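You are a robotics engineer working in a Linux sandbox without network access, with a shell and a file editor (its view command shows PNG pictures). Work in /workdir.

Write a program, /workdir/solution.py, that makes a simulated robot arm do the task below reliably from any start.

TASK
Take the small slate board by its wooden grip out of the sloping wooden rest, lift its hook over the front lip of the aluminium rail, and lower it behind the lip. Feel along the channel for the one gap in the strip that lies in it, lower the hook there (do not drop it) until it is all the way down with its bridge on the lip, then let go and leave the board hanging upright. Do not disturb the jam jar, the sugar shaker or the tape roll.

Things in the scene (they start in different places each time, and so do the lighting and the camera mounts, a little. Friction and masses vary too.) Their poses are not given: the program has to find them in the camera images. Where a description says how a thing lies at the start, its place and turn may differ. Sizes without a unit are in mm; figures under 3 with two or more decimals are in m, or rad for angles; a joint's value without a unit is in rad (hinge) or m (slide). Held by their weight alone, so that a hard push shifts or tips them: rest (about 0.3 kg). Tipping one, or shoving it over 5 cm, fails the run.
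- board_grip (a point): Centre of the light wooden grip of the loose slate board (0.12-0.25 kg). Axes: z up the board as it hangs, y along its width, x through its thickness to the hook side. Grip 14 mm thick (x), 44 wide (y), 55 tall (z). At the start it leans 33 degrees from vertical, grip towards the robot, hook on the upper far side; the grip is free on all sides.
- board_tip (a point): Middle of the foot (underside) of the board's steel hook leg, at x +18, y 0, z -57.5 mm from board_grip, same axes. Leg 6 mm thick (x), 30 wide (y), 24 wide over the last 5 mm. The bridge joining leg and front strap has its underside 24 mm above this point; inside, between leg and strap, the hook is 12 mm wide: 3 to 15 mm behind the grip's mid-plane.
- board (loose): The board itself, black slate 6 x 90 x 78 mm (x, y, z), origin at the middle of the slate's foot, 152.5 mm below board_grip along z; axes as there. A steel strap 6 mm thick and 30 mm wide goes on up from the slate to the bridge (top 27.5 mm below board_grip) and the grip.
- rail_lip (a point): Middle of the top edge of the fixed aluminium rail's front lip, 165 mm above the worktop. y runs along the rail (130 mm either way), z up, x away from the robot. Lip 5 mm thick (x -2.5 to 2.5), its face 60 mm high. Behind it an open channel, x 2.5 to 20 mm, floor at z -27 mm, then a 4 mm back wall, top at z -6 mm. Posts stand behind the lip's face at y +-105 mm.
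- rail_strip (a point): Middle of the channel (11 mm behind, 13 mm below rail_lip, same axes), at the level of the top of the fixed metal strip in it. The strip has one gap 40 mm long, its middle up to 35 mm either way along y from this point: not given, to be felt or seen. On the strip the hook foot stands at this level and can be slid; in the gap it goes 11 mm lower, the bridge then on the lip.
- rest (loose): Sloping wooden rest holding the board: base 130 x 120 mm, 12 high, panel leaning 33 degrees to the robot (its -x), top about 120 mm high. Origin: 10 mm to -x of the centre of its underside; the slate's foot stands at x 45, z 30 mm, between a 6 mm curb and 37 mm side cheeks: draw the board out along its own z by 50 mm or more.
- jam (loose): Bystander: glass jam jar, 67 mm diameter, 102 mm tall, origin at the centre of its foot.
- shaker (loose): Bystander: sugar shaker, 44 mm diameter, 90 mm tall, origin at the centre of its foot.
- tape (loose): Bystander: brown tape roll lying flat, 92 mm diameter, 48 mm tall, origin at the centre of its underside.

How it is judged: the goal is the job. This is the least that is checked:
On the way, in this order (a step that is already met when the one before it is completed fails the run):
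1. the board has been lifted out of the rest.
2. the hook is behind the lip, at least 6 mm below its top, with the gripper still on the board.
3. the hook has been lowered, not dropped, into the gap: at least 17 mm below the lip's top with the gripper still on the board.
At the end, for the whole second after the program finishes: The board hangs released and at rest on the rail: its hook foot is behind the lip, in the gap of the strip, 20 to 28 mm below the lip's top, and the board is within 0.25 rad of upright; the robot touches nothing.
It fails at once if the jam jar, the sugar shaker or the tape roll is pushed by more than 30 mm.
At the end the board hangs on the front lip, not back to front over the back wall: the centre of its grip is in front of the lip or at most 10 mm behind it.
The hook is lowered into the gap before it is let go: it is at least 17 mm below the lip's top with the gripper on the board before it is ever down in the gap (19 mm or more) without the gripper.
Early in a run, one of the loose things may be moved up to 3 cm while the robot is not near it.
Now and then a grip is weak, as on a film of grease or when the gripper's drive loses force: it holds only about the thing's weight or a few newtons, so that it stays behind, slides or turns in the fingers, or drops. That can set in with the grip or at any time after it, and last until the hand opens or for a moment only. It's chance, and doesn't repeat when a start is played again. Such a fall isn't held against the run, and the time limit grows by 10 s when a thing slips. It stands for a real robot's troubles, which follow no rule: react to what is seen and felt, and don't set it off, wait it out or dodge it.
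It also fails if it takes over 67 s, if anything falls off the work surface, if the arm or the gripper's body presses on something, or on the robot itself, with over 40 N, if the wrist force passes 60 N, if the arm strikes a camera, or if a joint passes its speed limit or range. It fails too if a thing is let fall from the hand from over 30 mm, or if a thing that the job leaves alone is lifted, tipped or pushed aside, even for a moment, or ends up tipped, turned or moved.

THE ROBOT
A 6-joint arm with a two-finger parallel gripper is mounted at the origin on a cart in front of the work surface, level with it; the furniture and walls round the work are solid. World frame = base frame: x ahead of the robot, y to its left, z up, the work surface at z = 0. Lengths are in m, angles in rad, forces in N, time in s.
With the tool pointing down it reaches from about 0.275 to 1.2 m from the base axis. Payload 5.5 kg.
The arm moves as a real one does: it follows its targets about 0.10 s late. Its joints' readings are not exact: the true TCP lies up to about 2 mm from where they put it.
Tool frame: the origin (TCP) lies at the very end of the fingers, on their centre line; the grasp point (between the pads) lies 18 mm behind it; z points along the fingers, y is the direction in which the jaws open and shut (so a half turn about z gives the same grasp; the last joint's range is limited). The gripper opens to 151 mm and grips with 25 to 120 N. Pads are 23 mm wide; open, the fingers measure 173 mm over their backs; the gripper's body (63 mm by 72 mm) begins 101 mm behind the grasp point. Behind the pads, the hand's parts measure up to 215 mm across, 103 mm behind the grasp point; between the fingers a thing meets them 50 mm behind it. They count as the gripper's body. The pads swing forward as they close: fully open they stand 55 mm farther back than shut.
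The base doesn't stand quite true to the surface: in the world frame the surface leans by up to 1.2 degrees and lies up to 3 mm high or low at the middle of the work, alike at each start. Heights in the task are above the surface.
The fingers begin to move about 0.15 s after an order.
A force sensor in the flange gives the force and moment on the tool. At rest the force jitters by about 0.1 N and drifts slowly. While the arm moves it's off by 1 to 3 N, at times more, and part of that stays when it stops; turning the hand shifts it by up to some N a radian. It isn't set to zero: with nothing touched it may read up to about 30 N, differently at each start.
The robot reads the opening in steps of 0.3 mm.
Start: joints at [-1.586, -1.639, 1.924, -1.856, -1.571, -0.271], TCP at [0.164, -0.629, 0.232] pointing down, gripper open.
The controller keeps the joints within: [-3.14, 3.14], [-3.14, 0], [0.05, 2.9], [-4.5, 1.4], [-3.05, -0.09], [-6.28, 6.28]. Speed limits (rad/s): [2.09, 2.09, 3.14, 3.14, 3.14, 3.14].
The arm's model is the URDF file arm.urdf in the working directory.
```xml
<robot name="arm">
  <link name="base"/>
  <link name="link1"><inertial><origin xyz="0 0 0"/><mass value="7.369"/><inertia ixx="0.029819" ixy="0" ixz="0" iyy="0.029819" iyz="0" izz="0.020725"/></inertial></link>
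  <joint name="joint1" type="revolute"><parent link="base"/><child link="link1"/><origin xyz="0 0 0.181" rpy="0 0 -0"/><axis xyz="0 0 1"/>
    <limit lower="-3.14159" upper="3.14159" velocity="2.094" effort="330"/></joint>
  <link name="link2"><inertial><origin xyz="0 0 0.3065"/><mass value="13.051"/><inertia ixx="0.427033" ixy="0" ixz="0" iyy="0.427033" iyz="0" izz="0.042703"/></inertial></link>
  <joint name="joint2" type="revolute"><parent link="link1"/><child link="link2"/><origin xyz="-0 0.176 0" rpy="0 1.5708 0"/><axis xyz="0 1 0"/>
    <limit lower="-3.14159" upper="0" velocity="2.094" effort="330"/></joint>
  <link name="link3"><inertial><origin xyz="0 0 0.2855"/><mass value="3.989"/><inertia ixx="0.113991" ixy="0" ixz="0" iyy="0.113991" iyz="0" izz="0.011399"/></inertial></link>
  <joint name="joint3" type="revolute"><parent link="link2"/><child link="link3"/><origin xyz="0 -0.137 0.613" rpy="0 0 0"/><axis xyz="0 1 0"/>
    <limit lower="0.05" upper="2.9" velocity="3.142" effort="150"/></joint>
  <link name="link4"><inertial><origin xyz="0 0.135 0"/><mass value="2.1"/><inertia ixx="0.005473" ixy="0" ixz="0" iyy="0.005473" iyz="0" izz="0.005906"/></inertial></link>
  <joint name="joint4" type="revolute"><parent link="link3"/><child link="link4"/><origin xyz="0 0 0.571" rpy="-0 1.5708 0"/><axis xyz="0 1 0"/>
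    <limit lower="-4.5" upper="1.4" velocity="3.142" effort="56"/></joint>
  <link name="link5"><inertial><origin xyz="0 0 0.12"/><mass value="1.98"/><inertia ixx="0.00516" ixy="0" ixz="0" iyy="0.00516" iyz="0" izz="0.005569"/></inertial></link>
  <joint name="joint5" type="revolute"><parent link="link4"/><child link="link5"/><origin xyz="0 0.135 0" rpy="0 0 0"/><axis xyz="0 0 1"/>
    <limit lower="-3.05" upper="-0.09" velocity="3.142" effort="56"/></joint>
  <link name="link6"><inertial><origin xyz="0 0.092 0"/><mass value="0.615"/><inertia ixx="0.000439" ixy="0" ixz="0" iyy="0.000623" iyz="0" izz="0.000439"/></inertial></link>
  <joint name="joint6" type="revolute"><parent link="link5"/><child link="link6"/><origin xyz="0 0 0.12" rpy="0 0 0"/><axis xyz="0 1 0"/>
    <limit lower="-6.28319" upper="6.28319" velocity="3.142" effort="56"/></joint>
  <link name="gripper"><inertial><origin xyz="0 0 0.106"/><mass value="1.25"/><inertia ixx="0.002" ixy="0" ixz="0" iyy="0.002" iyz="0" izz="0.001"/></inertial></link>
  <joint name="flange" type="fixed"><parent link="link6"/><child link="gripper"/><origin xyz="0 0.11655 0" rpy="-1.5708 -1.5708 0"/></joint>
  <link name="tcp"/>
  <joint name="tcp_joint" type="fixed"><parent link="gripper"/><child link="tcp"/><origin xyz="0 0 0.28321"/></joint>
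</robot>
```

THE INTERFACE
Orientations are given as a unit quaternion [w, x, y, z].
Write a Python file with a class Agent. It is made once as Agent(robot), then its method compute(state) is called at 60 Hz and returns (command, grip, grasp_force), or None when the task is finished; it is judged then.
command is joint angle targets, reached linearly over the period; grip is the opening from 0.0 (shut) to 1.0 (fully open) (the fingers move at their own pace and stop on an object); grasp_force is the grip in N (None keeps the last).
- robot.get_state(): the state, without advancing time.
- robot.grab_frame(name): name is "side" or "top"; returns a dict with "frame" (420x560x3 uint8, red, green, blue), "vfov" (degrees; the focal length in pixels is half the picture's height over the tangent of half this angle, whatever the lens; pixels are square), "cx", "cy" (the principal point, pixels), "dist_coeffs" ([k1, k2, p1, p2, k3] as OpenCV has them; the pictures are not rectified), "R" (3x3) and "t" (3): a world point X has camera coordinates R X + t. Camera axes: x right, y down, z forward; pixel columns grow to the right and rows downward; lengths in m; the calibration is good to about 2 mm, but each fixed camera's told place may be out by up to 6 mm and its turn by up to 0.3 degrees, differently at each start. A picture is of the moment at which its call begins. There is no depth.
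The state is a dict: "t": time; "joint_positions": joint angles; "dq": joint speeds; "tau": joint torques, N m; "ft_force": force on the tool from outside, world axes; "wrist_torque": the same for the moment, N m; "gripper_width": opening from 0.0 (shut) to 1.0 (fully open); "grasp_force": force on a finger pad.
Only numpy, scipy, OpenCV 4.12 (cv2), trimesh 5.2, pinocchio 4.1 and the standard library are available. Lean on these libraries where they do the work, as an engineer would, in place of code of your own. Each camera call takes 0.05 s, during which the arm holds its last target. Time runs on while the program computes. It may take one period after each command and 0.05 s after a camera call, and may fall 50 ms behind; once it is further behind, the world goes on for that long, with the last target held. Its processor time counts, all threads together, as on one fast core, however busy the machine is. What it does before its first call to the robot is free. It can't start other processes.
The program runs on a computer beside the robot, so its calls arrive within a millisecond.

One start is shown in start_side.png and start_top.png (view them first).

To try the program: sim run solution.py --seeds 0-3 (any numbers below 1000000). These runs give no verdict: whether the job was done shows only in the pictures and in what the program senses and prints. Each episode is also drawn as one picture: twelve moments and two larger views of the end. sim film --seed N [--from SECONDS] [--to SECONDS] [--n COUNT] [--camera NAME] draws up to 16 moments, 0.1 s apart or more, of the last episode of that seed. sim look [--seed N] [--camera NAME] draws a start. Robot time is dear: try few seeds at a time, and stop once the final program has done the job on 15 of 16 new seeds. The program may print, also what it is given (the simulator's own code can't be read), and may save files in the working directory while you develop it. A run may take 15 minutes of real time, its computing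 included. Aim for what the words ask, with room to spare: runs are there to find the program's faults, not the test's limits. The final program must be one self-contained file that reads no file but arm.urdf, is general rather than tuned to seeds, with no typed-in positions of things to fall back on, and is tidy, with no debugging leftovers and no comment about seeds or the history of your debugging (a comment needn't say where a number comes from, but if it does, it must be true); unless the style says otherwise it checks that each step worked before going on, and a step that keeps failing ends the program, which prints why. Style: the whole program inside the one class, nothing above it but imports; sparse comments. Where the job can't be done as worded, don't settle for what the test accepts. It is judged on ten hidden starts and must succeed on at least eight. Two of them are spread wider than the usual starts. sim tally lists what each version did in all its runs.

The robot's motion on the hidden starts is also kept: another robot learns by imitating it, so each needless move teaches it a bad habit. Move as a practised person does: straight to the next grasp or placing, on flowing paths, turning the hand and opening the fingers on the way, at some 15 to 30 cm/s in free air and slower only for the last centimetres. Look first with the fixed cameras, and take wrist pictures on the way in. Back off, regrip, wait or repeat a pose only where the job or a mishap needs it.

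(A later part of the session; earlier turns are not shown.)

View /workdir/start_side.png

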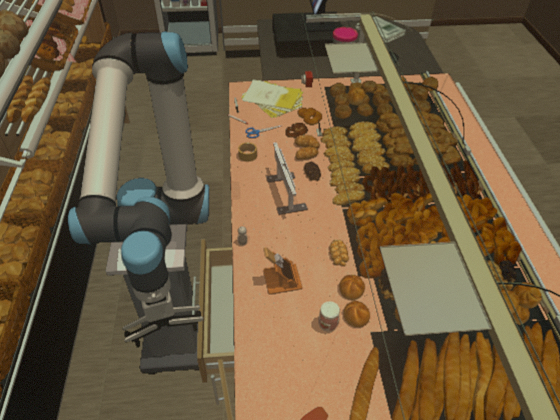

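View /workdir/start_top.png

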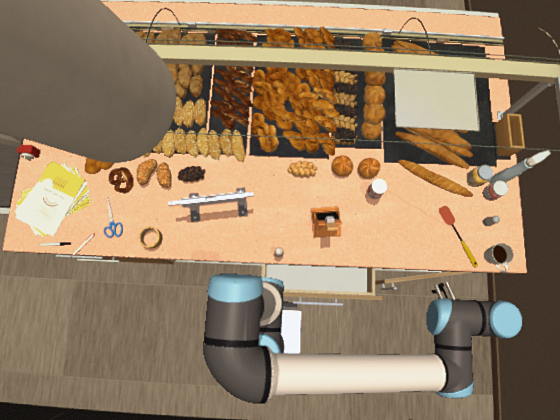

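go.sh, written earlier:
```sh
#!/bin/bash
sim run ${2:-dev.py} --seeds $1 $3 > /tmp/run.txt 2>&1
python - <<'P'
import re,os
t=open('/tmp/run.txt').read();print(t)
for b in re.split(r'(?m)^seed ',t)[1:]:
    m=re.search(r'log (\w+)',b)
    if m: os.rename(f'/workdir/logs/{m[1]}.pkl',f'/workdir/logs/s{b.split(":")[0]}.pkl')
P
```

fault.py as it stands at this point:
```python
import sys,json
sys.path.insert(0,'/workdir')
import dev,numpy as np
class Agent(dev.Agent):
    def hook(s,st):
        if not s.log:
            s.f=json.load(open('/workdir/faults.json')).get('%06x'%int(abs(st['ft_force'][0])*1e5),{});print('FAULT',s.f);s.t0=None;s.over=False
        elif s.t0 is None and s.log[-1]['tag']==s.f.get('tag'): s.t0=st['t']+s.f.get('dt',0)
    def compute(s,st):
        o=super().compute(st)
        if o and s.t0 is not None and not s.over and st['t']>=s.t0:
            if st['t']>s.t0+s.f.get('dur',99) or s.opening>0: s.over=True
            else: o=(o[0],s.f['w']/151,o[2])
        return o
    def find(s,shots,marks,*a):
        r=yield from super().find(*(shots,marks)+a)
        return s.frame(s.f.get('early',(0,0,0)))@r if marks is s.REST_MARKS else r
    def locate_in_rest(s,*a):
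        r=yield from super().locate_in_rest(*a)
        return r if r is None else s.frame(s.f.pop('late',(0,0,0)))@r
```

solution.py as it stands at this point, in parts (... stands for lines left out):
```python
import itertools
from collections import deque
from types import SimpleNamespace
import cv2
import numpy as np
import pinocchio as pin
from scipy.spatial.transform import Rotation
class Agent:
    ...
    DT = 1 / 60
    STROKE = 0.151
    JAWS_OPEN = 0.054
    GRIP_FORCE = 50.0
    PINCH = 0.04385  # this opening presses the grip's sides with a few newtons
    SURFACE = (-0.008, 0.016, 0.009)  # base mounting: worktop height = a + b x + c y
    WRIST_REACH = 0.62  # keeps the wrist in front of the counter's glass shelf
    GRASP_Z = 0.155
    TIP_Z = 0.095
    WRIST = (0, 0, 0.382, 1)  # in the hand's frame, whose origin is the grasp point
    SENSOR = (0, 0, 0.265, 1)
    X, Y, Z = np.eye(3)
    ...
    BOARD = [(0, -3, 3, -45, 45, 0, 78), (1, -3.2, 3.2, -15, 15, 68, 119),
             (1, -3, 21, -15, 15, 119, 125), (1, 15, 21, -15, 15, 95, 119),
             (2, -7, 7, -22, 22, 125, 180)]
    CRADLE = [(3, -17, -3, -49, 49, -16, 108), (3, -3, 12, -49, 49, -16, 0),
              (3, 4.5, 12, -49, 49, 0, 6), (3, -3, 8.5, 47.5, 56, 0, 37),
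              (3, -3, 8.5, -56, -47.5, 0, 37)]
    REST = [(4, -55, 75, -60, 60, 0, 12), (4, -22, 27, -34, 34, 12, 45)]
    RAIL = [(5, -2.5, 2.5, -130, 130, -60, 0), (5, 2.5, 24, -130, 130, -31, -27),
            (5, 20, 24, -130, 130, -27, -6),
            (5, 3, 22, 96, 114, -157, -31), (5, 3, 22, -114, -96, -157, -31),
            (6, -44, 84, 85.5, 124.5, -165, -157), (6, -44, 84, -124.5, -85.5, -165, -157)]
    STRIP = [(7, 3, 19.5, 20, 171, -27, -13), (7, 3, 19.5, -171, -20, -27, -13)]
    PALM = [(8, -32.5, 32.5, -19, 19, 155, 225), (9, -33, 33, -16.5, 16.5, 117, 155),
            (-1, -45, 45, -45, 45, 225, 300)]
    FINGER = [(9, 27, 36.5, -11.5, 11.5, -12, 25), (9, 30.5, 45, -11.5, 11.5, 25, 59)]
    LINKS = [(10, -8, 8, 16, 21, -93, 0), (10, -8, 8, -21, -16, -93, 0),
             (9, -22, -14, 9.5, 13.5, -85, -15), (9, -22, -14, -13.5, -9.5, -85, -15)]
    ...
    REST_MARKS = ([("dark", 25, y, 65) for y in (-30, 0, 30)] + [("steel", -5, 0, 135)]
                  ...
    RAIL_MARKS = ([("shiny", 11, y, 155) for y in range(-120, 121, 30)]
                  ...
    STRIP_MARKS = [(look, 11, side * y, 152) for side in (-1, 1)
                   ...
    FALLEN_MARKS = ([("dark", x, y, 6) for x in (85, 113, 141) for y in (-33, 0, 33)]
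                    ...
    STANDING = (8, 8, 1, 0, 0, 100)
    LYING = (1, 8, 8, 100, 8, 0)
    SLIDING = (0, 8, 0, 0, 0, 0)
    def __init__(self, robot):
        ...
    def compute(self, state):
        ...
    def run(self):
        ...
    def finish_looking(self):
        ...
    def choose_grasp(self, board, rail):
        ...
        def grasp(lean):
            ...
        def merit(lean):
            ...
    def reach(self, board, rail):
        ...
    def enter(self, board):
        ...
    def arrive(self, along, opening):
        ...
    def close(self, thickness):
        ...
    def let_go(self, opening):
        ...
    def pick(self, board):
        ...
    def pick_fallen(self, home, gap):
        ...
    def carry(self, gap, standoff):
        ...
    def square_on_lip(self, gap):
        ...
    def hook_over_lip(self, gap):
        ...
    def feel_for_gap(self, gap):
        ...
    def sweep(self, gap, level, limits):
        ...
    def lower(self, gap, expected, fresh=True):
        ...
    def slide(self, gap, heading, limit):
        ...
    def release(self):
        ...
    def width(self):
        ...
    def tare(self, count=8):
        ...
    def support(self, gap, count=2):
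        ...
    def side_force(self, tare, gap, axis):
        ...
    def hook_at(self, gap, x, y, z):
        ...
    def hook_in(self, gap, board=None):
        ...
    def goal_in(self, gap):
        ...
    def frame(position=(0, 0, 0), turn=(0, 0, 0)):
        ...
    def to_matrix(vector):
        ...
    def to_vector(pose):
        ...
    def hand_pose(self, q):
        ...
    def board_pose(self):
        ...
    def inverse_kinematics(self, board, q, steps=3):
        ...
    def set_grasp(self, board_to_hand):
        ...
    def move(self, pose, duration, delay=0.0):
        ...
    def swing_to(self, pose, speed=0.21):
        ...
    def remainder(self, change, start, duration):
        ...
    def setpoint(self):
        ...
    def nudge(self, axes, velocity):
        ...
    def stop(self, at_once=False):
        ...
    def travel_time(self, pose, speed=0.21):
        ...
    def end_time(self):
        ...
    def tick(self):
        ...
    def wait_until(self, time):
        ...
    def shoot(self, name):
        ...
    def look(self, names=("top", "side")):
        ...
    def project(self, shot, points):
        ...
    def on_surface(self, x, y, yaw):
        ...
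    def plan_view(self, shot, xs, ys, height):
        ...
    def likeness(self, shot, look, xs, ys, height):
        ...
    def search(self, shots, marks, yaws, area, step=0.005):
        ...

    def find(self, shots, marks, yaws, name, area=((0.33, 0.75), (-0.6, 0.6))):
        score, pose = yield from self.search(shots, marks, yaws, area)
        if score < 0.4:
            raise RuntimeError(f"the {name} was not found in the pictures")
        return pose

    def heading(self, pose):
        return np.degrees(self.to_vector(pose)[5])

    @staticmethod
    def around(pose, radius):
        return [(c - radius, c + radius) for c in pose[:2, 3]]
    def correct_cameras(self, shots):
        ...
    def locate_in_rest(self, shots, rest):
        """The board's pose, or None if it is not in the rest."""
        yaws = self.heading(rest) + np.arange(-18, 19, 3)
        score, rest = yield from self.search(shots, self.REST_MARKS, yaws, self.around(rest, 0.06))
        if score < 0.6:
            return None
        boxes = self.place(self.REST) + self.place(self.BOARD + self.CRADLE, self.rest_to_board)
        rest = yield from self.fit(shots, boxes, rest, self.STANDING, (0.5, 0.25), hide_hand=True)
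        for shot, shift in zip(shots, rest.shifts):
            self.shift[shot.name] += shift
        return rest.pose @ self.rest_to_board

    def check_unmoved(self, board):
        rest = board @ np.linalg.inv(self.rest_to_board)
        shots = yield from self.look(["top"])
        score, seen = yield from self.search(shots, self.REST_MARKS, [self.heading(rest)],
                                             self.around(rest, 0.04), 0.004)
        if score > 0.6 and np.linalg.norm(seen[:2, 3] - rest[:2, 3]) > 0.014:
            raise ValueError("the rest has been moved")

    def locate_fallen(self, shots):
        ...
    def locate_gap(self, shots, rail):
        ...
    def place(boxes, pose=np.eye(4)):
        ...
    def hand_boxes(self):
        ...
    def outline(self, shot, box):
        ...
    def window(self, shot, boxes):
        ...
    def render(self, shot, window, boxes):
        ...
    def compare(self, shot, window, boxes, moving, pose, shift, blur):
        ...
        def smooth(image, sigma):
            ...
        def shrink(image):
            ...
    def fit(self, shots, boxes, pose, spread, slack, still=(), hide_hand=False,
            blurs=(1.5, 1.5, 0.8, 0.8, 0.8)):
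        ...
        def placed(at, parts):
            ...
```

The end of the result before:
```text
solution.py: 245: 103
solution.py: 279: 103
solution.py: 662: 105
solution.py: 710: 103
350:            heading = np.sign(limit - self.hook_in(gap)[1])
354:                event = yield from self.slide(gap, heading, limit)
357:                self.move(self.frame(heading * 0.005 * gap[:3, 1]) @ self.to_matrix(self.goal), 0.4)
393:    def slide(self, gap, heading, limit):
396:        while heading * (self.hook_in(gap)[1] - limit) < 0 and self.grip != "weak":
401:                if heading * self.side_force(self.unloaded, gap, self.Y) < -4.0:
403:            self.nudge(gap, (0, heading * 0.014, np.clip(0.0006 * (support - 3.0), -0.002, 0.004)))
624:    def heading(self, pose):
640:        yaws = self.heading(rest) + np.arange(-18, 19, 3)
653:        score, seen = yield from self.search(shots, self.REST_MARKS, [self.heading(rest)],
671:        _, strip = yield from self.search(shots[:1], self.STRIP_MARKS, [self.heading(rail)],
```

```bash
cd /workdir && sed -i 's/def heading(self, pose)/def yaw_degrees(self, pose)/; s/self\.heading(/self.yaw_degrees(/g' solution.py && python -c "import solution" && awk 'length>102{print FNR": "$0}' solution.py; grep -n "yaw_degrees\|finish_looking\|gripped afresh" solution.py; sed -n 112,165p solution.py; sed -n 318,410p solution.py
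```

```text
245:         """Pinches a lying board's grip by its sides, so lightly that it swings upright when lifted."""
279:             pose[2, 3] = 0.22 if behind_lip else 0.145  # clear even if the board slides in the fingers
662:         hook_down = spot @ self.frame((0.15, 0, 0.003), -1.38 * self.Y) @ self.frame(turn=np.pi * self.Z)
710:         return SimpleNamespace(low=low, rays=np.ascontiguousarray(np.moveaxis(rays, 2, 0), np.float32))
138:                    yield from self.finish_looking()
141:                    yield from self.finish_looking()
159:    def finish_looking(self):
338:            print("Mishap: the gap was not felt, so the board is gripped afresh on the rail")
624:    def yaw_degrees(self, pose):
640:        yaws = self.yaw_degrees(rest) + np.arange(-18, 19, 3)
653:        score, seen = yield from self.search(shots, self.REST_MARKS, [self.yaw_degrees(rest)],
671:        _, strip = yield from self.search(shots[:1], self.STRIP_MARKS, [self.yaw_degrees(rail)],
        elapsed = max(self.clock + self.lead - self.sent, self.DT)
        excess = max(1.0, np.max(np.abs(step) / self.model.velocityLimit) / (0.65 * elapsed))
        self.clock -= elapsed * (1 - 1 / excess)
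        self.sent = self.clock + self.lead
        self.command = self.command + step / excess
        return self.command, self.opening / self.STROKE, self.force

    # ---- The job ----

    def run(self):
        home = self.hand_pose(self.q)
        first = [self.shoot(name) for name in self.shift]
        rest = yield from self.find(first, self.REST_MARKS, range(-60, 61, 6), "rest")
        rail = yield from self.find(first, self.RAIL_MARKS, range(-42, 43, 3), "rail")
        arrival = self.reach(rest @ self.rest_to_board, rail)
        yield from self.wait_until(arrival - 0.45)
        shots = yield from self.look()
        yield from self.correct_cameras(shots)
        board = yield from self.locate_in_rest(shots, rest)
        if board is None:
            raise RuntimeError("the board is not in its rest")
        self.background = self.locate_gap(first, rail)
        for _ in range(5):
            try:
                if board is not None:
                    yield from self.pick(board)
                    yield from self.finish_looking()
                    yield from self.carry(self.gap, 0.032)
                else:
                    yield from self.finish_looking()
                    yield from self.pick_fallen(home, self.gap)
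                    yield from self.carry(self.gap, 0.05)
                    yield from self.square_on_lip(self.gap)
                yield from self.hook_over_lip(self.gap)
                yield from self.feel_for_gap(self.gap)
                yield from self.release()
                print("The board hangs in the gap")
                return
            except ValueError as mishap:
                print("Mishap:", mishap)
            self.stop()
            self.let_go(self.JAWS_OPEN)
            yield from self.wait_until(self.clock + 0.6)
            if board is not None:
                board = yield from self.locate_in_rest((yield from self.look()), rest)
        raise RuntimeError("five attempts ended in mishaps")

    def finish_looking(self):
        while self.gap is None:
            yield from self.tick()

    def choose_grasp(self, board, rail):
        """Grips across the thickness, leaning sideways only to keep the wrist off the base."""
        def grasp(lean):

    def feel_for_gap(self, gap):
        """Sets the hook on the strip just short of the gap and slides it until it sinks in."""
        yield from self.wait_until(self.clock + 0.15)
        level = self.goal_in(gap)[2] - 0.028
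        for _ in range(3):
            if self.grip == "firm":
                level = yield from self.lower(gap, level)
                if (yield from self.sweep(gap, level, [0.012, -0.035, 0.035])):
                    return
                if self.grip == "firm":
                    raise RuntimeError("the gap was not found")
            print("Mishap: the grip is too weak to drag the hook, so it goes where the gap was seen")
            self.grip = "nursed"
            x, y, z = self.goal_in(gap)
            self.move(self.hook_at(gap, x, 0.001, max(z, -0.012)), 0.1 + abs(y) / 0.025)
            yield from self.wait_until(self.end_time() + 0.15)
            level = yield from self.lower(gap, -0.02)
            if level < -0.0215 or (yield from self.sweep(gap, level, [0.01, -0.008, 0.001])):
                return
            print("Mishap: the gap was not felt, so the board is gripped afresh on the rail")
            held = self.width()
            self.let_go(held + 0.01)
            yield from self.wait_until(self.clock + 0.5)
            yield from self.close(held)
            yield from self.wait_until(self.clock + 0.2)
        raise RuntimeError("the grip stays weak")

    def sweep(self, gap, level, limits):
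        """Slides to each limit in turn; true once the hook has sunk, or is stopped both ways."""
        wall = None
        for limit in limits:
            heading = np.sign(limit - self.hook_in(gap)[1])
            for _ in range(8):
                if self.grip == "weak":
                    return False
                event = yield from self.slide(gap, heading, limit)
                if event != "free":
                    break
                self.move(self.frame(heading * 0.005 * gap[:3, 1]) @ self.to_matrix(self.goal), 0.4)
                depth = yield from self.lower(gap, level - 0.011)
                if depth < level - 0.0085:
                    return True
            y = self.hook_in(gap)[1]
            if event == "wall" and wall is not None and abs(y - wall) < 0.018:
                self.move(self.frame((wall - y) / 2 * gap[:3, 1]) @ self.to_matrix(self.goal), 0.4)
                yield from self.wait_until(self.end_time())
                return True
            wall = y if event == "wall" else None
            if event == "end":
                yield from self.lower(gap, level, fresh=False)
        return False

    def lower(self, gap, expected, fresh=True):
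        """Lowers the hook until it bears firmly or the grip gives way; returns its height."""
        tare_until = self.clock + (0.1 if fresh else 0.0)
        free_at = z = self.hook_in(gap)[2]
        while self.clock < tare_until or self.support(gap) < 4.5:
            z = self.hook_in(gap)[2]
            if self.clock < tare_until:
                self.unloaded = self.tare(4)
            if self.support(gap) < 1.8:
                free_at = z
            if free_at - z > 0.0025 and self.grip == "firm":
                self.grip = "weak"
            if self.grip == "weak":
                break
            if z < -0.04:
                raise RuntimeError("the hook missed the rail")
            self.nudge(gap, -np.clip(4 * (z - expected - 0.002), 0.008, 0.028) * self.Z)
            yield from self.tick()
        self.goal[2] += z - 0.0002 - self.goal_in(gap)[2]
        yield from self.wait_until(self.clock + 0.15)
        return z

    def slide(self, gap, heading, limit):
        """Slides the hook along with a light pressure until it loses its footing or is stopped."""
        start = self.clock
        while heading * (self.hook_in(gap)[1] - limit) < 0 and self.grip != "weak":
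            support = self.support(gap, 4)
            if self.clock > start + 0.2:
                if support < 1.0:
                    return "free"
                if heading * self.side_force(self.unloaded, gap, self.Y) < -4.0:
                    return "wall"
            self.nudge(gap, (0, heading * 0.014, np.clip(0.0006 * (support - 3.0), -0.002, 0.004)))
            yield from self.tick()
        return "end"

    def release(self):
        held, deadline = self.width(), self.clock + 1.5
        self.let_go(held + 0.028)
        while self.width() < held + 0.018:
```

```bash
cd /workdir && python - <<'P'
import pickle,glob,numpy as np
for f in sorted(glob.glob('logs/s*.pkl'),key=lambda f:int(f[6:-4]) if f[6:-4].isdigit() else -1):
    try: log,shots,info=pickle.load(open(f,'rb'))
    except Exception as e: continue
    L=[l for l in log if l['tag'] in('pick','carry','hook_over_lip','lower','slide','feel_for_gap') and l['open']==0]
    if len(L)<30: continue
    p=np.array([l['grasp_force'] for l in L[10:]])
    if p.min()<46 or p.max()>60:
        print(f,' '.join('%s:%.0f'%(l['tag'][:2],l['grasp_force']) for l in L[10::20]))
P
```

```text
logs/s2.pkl ca:59 ca:59 ca:59 ca:59 ca:59 ca:59 ca:59 ca:59 ca:59 ca:59 ho:59 ho:59 ho:59 lo:60 lo:60 lo:60 lo:60 lo:61 sl:60 sl:60 sl:60 lo:60 lo:60
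logs/s3.pkl ca:59 ca:59 ca:60 ca:59 ca:59 ca:59 ca:59 ca:59 ho:59 ho:59 ho:59 lo:60 lo:60 lo:60 lo:60 lo:61 sl:60 sl:60 lo:60 lo:60
logs/s4.pkl ca:59 ca:59 ca:59 ca:59 ca:59 ca:59 ca:59 ca:59 ca:59 ho:59 ho:59 fe:60 lo:60 lo:60 lo:60 lo:60 sl:60 sl:60 lo:60 lo:60 lo:61
logs/s5.pkl ca:60 ca:60 ca:60 ca:60 ca:60 ca:60 ca:60 ca:60 ca:60 ca:60 ho:60 ho:60 ho:60 lo:60 lo:60 lo:60 lo:60 lo:61 sl:61 sl:61 lo:60 lo:60 lo:61
logs/s6.pkl ca:59 ca:5 ca:59 ca:59 ca:60 ca:60 ca:60 ca:60 ca:59 ca:59 ca:60 ca:60 ho:60 ho:60 ho:60 lo:60 lo:60 lo:60 lo:60 sl:61 sl:60 lo:60 lo:60 lo:61
logs/s7.pkl pi:49 ca:49 ca:49 ca:49 ca:49 ca:49 ca:49 ca:49 ho:49 ho:49 ho:49 lo:50 lo:2 fe:1 fe:1 lo:1 lo:1 lo:2 lo:2 lo:2 lo:2 lo:2 lo:3
logs/s9.pkl pi:49 ca:49 ca:49 ca:49 ca:0 fe:51 lo:52 lo:52 sl:52 sl:52 lo:51 lo:52 lo:52
logs/s10.pkl pi:49 ca:49 ca:49 ca:49 ca:50 ca:50 ca:50 ca:0
logs/s11.pkl pi:49 ca:49 ca:49 ca:49 ca:49 ca:0 ho:52 ho:52 ho:52 ho:52 fe:52 lo:52 lo:52 lo:53 sl:52 sl:52 lo:52 lo:52 lo:53
logs/s12.pkl pi:49 pi:49 ca:49 ca:49 ca:50 ca:49 ca:49 ca:49 ca:49 ca:50 ca:49 ho:49 ho:0 ho:52 ho:52 ho:52 lo:52 lo:52 lo:52 sl:52 sl:52 sl:52 sl:52 sl:52 sl:52 lo:52 sl:52 sl:52 sl:52 sl:52 sl:52 sl:52 sl:52 sl:52 sl:52 sl:52 lo:52 sl:52 sl:52 sl:52 sl:52 sl:52 sl:52 sl:52 sl:52 sl:52 sl:52 sl:52 sl:52 sl:52 sl:52 sl:52 sl:52 lo:52
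logs/s14.pkl pi:49 pi:49 ca:49 ca:49 ca:49 ca:49 ca:49 ca:49 ca:49 ca:49 ca:49 ho:49 ho:49 ho:49 fe:50 lo:50 lo:50 lo:50 lo:50 sl:51 fe:0 fe:0 lo:0 lo:1 lo:1 lo:1 lo:1
logs/s21.pkl pi:49 ca:49 ca:49 ca:49 ca:49 ca:49 ca:49 ho:49 ho:49 ho:49 fe:13 fe:124 fe:124 lo:124 lo:124 lo:124 lo:124 lo:124 sl:125 sl:125 sl:125 sl:125 sl:125
logs/s24.pkl pi:49 ca:49 ca:49 ca:49 ca:50 ca:50 ca:49 ca:124 ca:124 ho:124 ho:124 ho:124 fe:124 fe:124 fe:124 lo:124 lo:124 lo:124 lo:124 lo:124 sl:125 sl:125 sl:125 sl:125 sl:126
```

```bash
cd /workdir && python - <<'P'
s=open('solution.py').read()
def rep(a,b):
    global s
    assert s.count(a)==1,(s.count(a),a)
    s=s.replace(a,b)
rep('''            if self.grip == "weak":
                break
            if z < -0.04:''','''            if self.grip == "weak" or free_at - z > 0.005:
                break
            if z < -0.04:''')
rep('''"""Pinches a lying board's grip by its sides, so lightly that it swings upright when lifted."""''','''"""Pinches a lying board's grip by its sides, so lightly that it swings up when lifted."""''')
rep("0.145  # clear even if the board slides in the fingers","0.145  # clear even if the board slides down")
rep('''        hook_down = spot @ self.frame((0.15, 0, 0.003), -1.38 * self.Y) @ self.frame(turn=np.pi * self.Z)
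''','''        hook_down = (spot @ self.frame((0.15, 0, 0.003), -1.38 * self.Y)
                     @ self.frame(turn=np.pi * self.Z))
''')
rep('''        return SimpleNamespace(low=low, rays=np.ascontiguousarray(np.moveaxis(rays, 2, 0), np.float32))
''','''        rays = np.ascontiguousarray(np.moveaxis(rays, 2, 0), np.float32)
        return SimpleNamespace(low=low, rays=rays)
''')
open('solution.py','w').write(s)
f=open('fault.py').read()
if 'gapoff' not in f:
    f+='''    def locate_gap(s,*a):
        yield from super().locate_gap(*a)
        s.gap=s.gap@s.frame((0,s.f.get('gapoff',0),0))
'''
open('fault.py','w').write(f)
import json
json.dump({"0999f0":{"tag":"hook_over_lip","dt":0.0,"w":18,"dur":0.35},
 "0f7ab1":{"tag":"lower","dt":0.3,"w":13.95,"gapoff":0.024}},open('faults.json','w'))
P
grep -n '"w"\|w.:' -r *.json *.sh 2>/dev/null | head; ./go.sh 12,14,31 fault.py
```

```text
faults.json:1:{"0999f0": {"tag": "hook_over_lip", "dt": 0.0, "w": 18, "dur": 0.35}, "0f7ab1": {"tag": "lower", "dt": 0.3, "w": 13.95, "gapoff": 0.024}}
seed 12: ran (33.37 s, 0.05 s of it while the program computed)
  peaks (forces smoothed over 0.04 s; joint_speed as a share of its limit): {'wrist_N': 9.74, 'joint_speed': 0.61}
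  printed:
    FAULT {'tag': 'hook_over_lip', 'dt': 0.0, 'w': 18, 'dur': 0.35}
    score 0.92 score 0.85 2.55 locate_in_rest [ 518.1 -283.9   27.9    0.8  -33.8  -10.5] moved [ 4.2 -5.8 -4. ] shift [-1.3  0.1] [-2.1 -0.3] lean 5.0
    2.72 glance 0.96 [4. 4.]
    3.07 locate_gap [473.1 289.9 167.2   0.5  -0.9   1.2]
    3.90 close contact w 14.5 peakF [1.8 1.6 1.6]
    Mishap: the board slipped out of the fingers
    9.13 locate_in_rest none
    14.05 locate_fallen grip [335.8 271.4   6.9] z [-98.3 -18.1   0.9] x [  1.   -0.4 100. ]
    19.62 close contact w 44.5 peakF [2.  1.3 6.2]
    22.02 pick_fallen pad 4.5 w 44.0
    24.75 close contact w 44.0 peakF [0.5 0.9 0.8]
    25.40 square_on_lip pad 51.3 w 42.2
    26.23 hook_over_lip [ -5.4 -14.   16.8] 
    28.95 lower [ -8.6 -14.  -19. ] 
    29.85 slide [ -8.7  -2.7 -19.3] free
    30.78 lower [ -8.5   3.7 -29.8] 
    The board hangs in the gap
    31.97 done
    grip force range 0..52
    log 0999f0
seed 14: ran (23.28 s)
  peaks (forces smoothed over 0.04 s; joint_speed as a share of its limit): {'wrist_N': 37.71, 'joint_speed': 0.53}
  printed:
    FAULT {'tag': 'lower', 'dt': 0.3, 'w': 13.95, 'gapoff': 0.024}
    score 0.92 score 0.89 2.57 locate_in_rest [ 604.1 -267.8   29.3    0.3  -34.    13.8] moved [ 0.9  1.6 -4. ] shift [-1.9  0.1] [-0.9  0.7] lean 0.0
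    2.73 glance 0.89 [0. 8.]
    3.08 locate_gap [509.4 251.  167.4   0.7  -0.8 -14.8]
    3.87 close contact w 14.5 peakF [1.6 1.2 1.6]
    8.70 hook_over_lip [ -2.7 -14.1  14.8] 
    9.48 lower [ -6.2 -14.1   3.3] 
    Mishap: the grip is too weak to drag the hook, so it goes where the gap was seen
    11.17 lower [ -6.    1.  -13.9] 
    11.38 slide [ -6.1   2.7 -13.9] free
    11.65 lower [ -6.    5.8 -15. ] 
    11.85 slide [ -6.   10.2 -15. ] end
    12.17 lower [ -5.8  12.  -15.7] 
    13.70 slide [ -5.8  -8.2 -16. ] end
    14.00 lower [ -5.8  -9.5 -16.5] 
    14.85 slide [ -5.6   1.1 -16.3] end
    15.08 lower [ -5.7   2.4 -16.3] 
    Mishap: the gap was not felt, so the board is gripped afresh on the rail
    15.93 close contact w 14.5 peakF [1.6 1.4 7.8]
    16.42 lower [ -5.4   2.6 -16. ] 
    16.62 slide [ -5.4   4.  -16. ] free
    16.88 lower [ -5.2   7.2 -16. ] 
    17.08 slide [ -5.2  11.6 -16.1] free
    17.35 lower [ -5.2  15.  -16. ] 
    17.35 slide [ -5.2  15.  -16. ] end
    17.75 lower [ -5.2  18.3 -16. ] 
    17.97 slide [ -5.2  16.8 -16.1] free
    18.22 lower [ -5.2  14.1 -16. ] 
    18.43 slide [ -5.1   9.1 -16.1] free
    18.68 lower [ -5.1   6.  -16. ] 
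    18.90 slide [ -5.1   1.1 -16.1] free
    19.15 lower [ -5.1  -2.  -16. ] 
    19.35 slide [ -5.1  -6.6 -16.1] free
    19.62 lower [ -5.   -9.9 -16.1] 
    19.83 slide [ -5.6 -15.2 -16.9] free
    20.70 lower [ -5.3 -21.6 -26.6] 
    The board hangs in the gap
    21.88 done
    grip force range 1..56
    log 0f7ab1
seed 31: ran (13.32 s)
  peaks (forces smoothed over 0.04 s; joint_speed as a share of its limit): {'wrist_N': 5.95, 'joint_speed': 0.65}
  printed:
    FAULT {}
    score 0.77 score 0.69 2.72 locate_in_rest [ 552.4 -186.4   29.1    0.2  -34.    18.1] moved [0.2 4.9 0.2] shift [-0.6 -1.9] [-2.3  1.2] lean 0.0
    2.88 glance 0.89 [ 4. -8.]
    3.23 locate_gap [492.6 115.1 165.8   0.2  -1.   16.5]
    4.03 close contact w 13.7 peakF [2.8 0.9 5.9]
    7.33 hook_over_lip [ -5.1 -13.9  14.8] 
    9.00 lower [ -8.2 -14.1 -12.4] 
    9.78 slide [ -8.4  -4.4 -12.6] free
    10.73 lower [ -8.2   1.9 -23.4] 
    The board hangs in the gap
    11.92 done
    grip force range 50..51
    log 1a00fa
seed 12 drawn, picture: /workdir/pics/film_78_12.png
seed 14 drawn, picture: /workdir/pics/film_78_14.png
seed 31 drawn, picture: /workdir/pics/film_78_31.png
3 run
```

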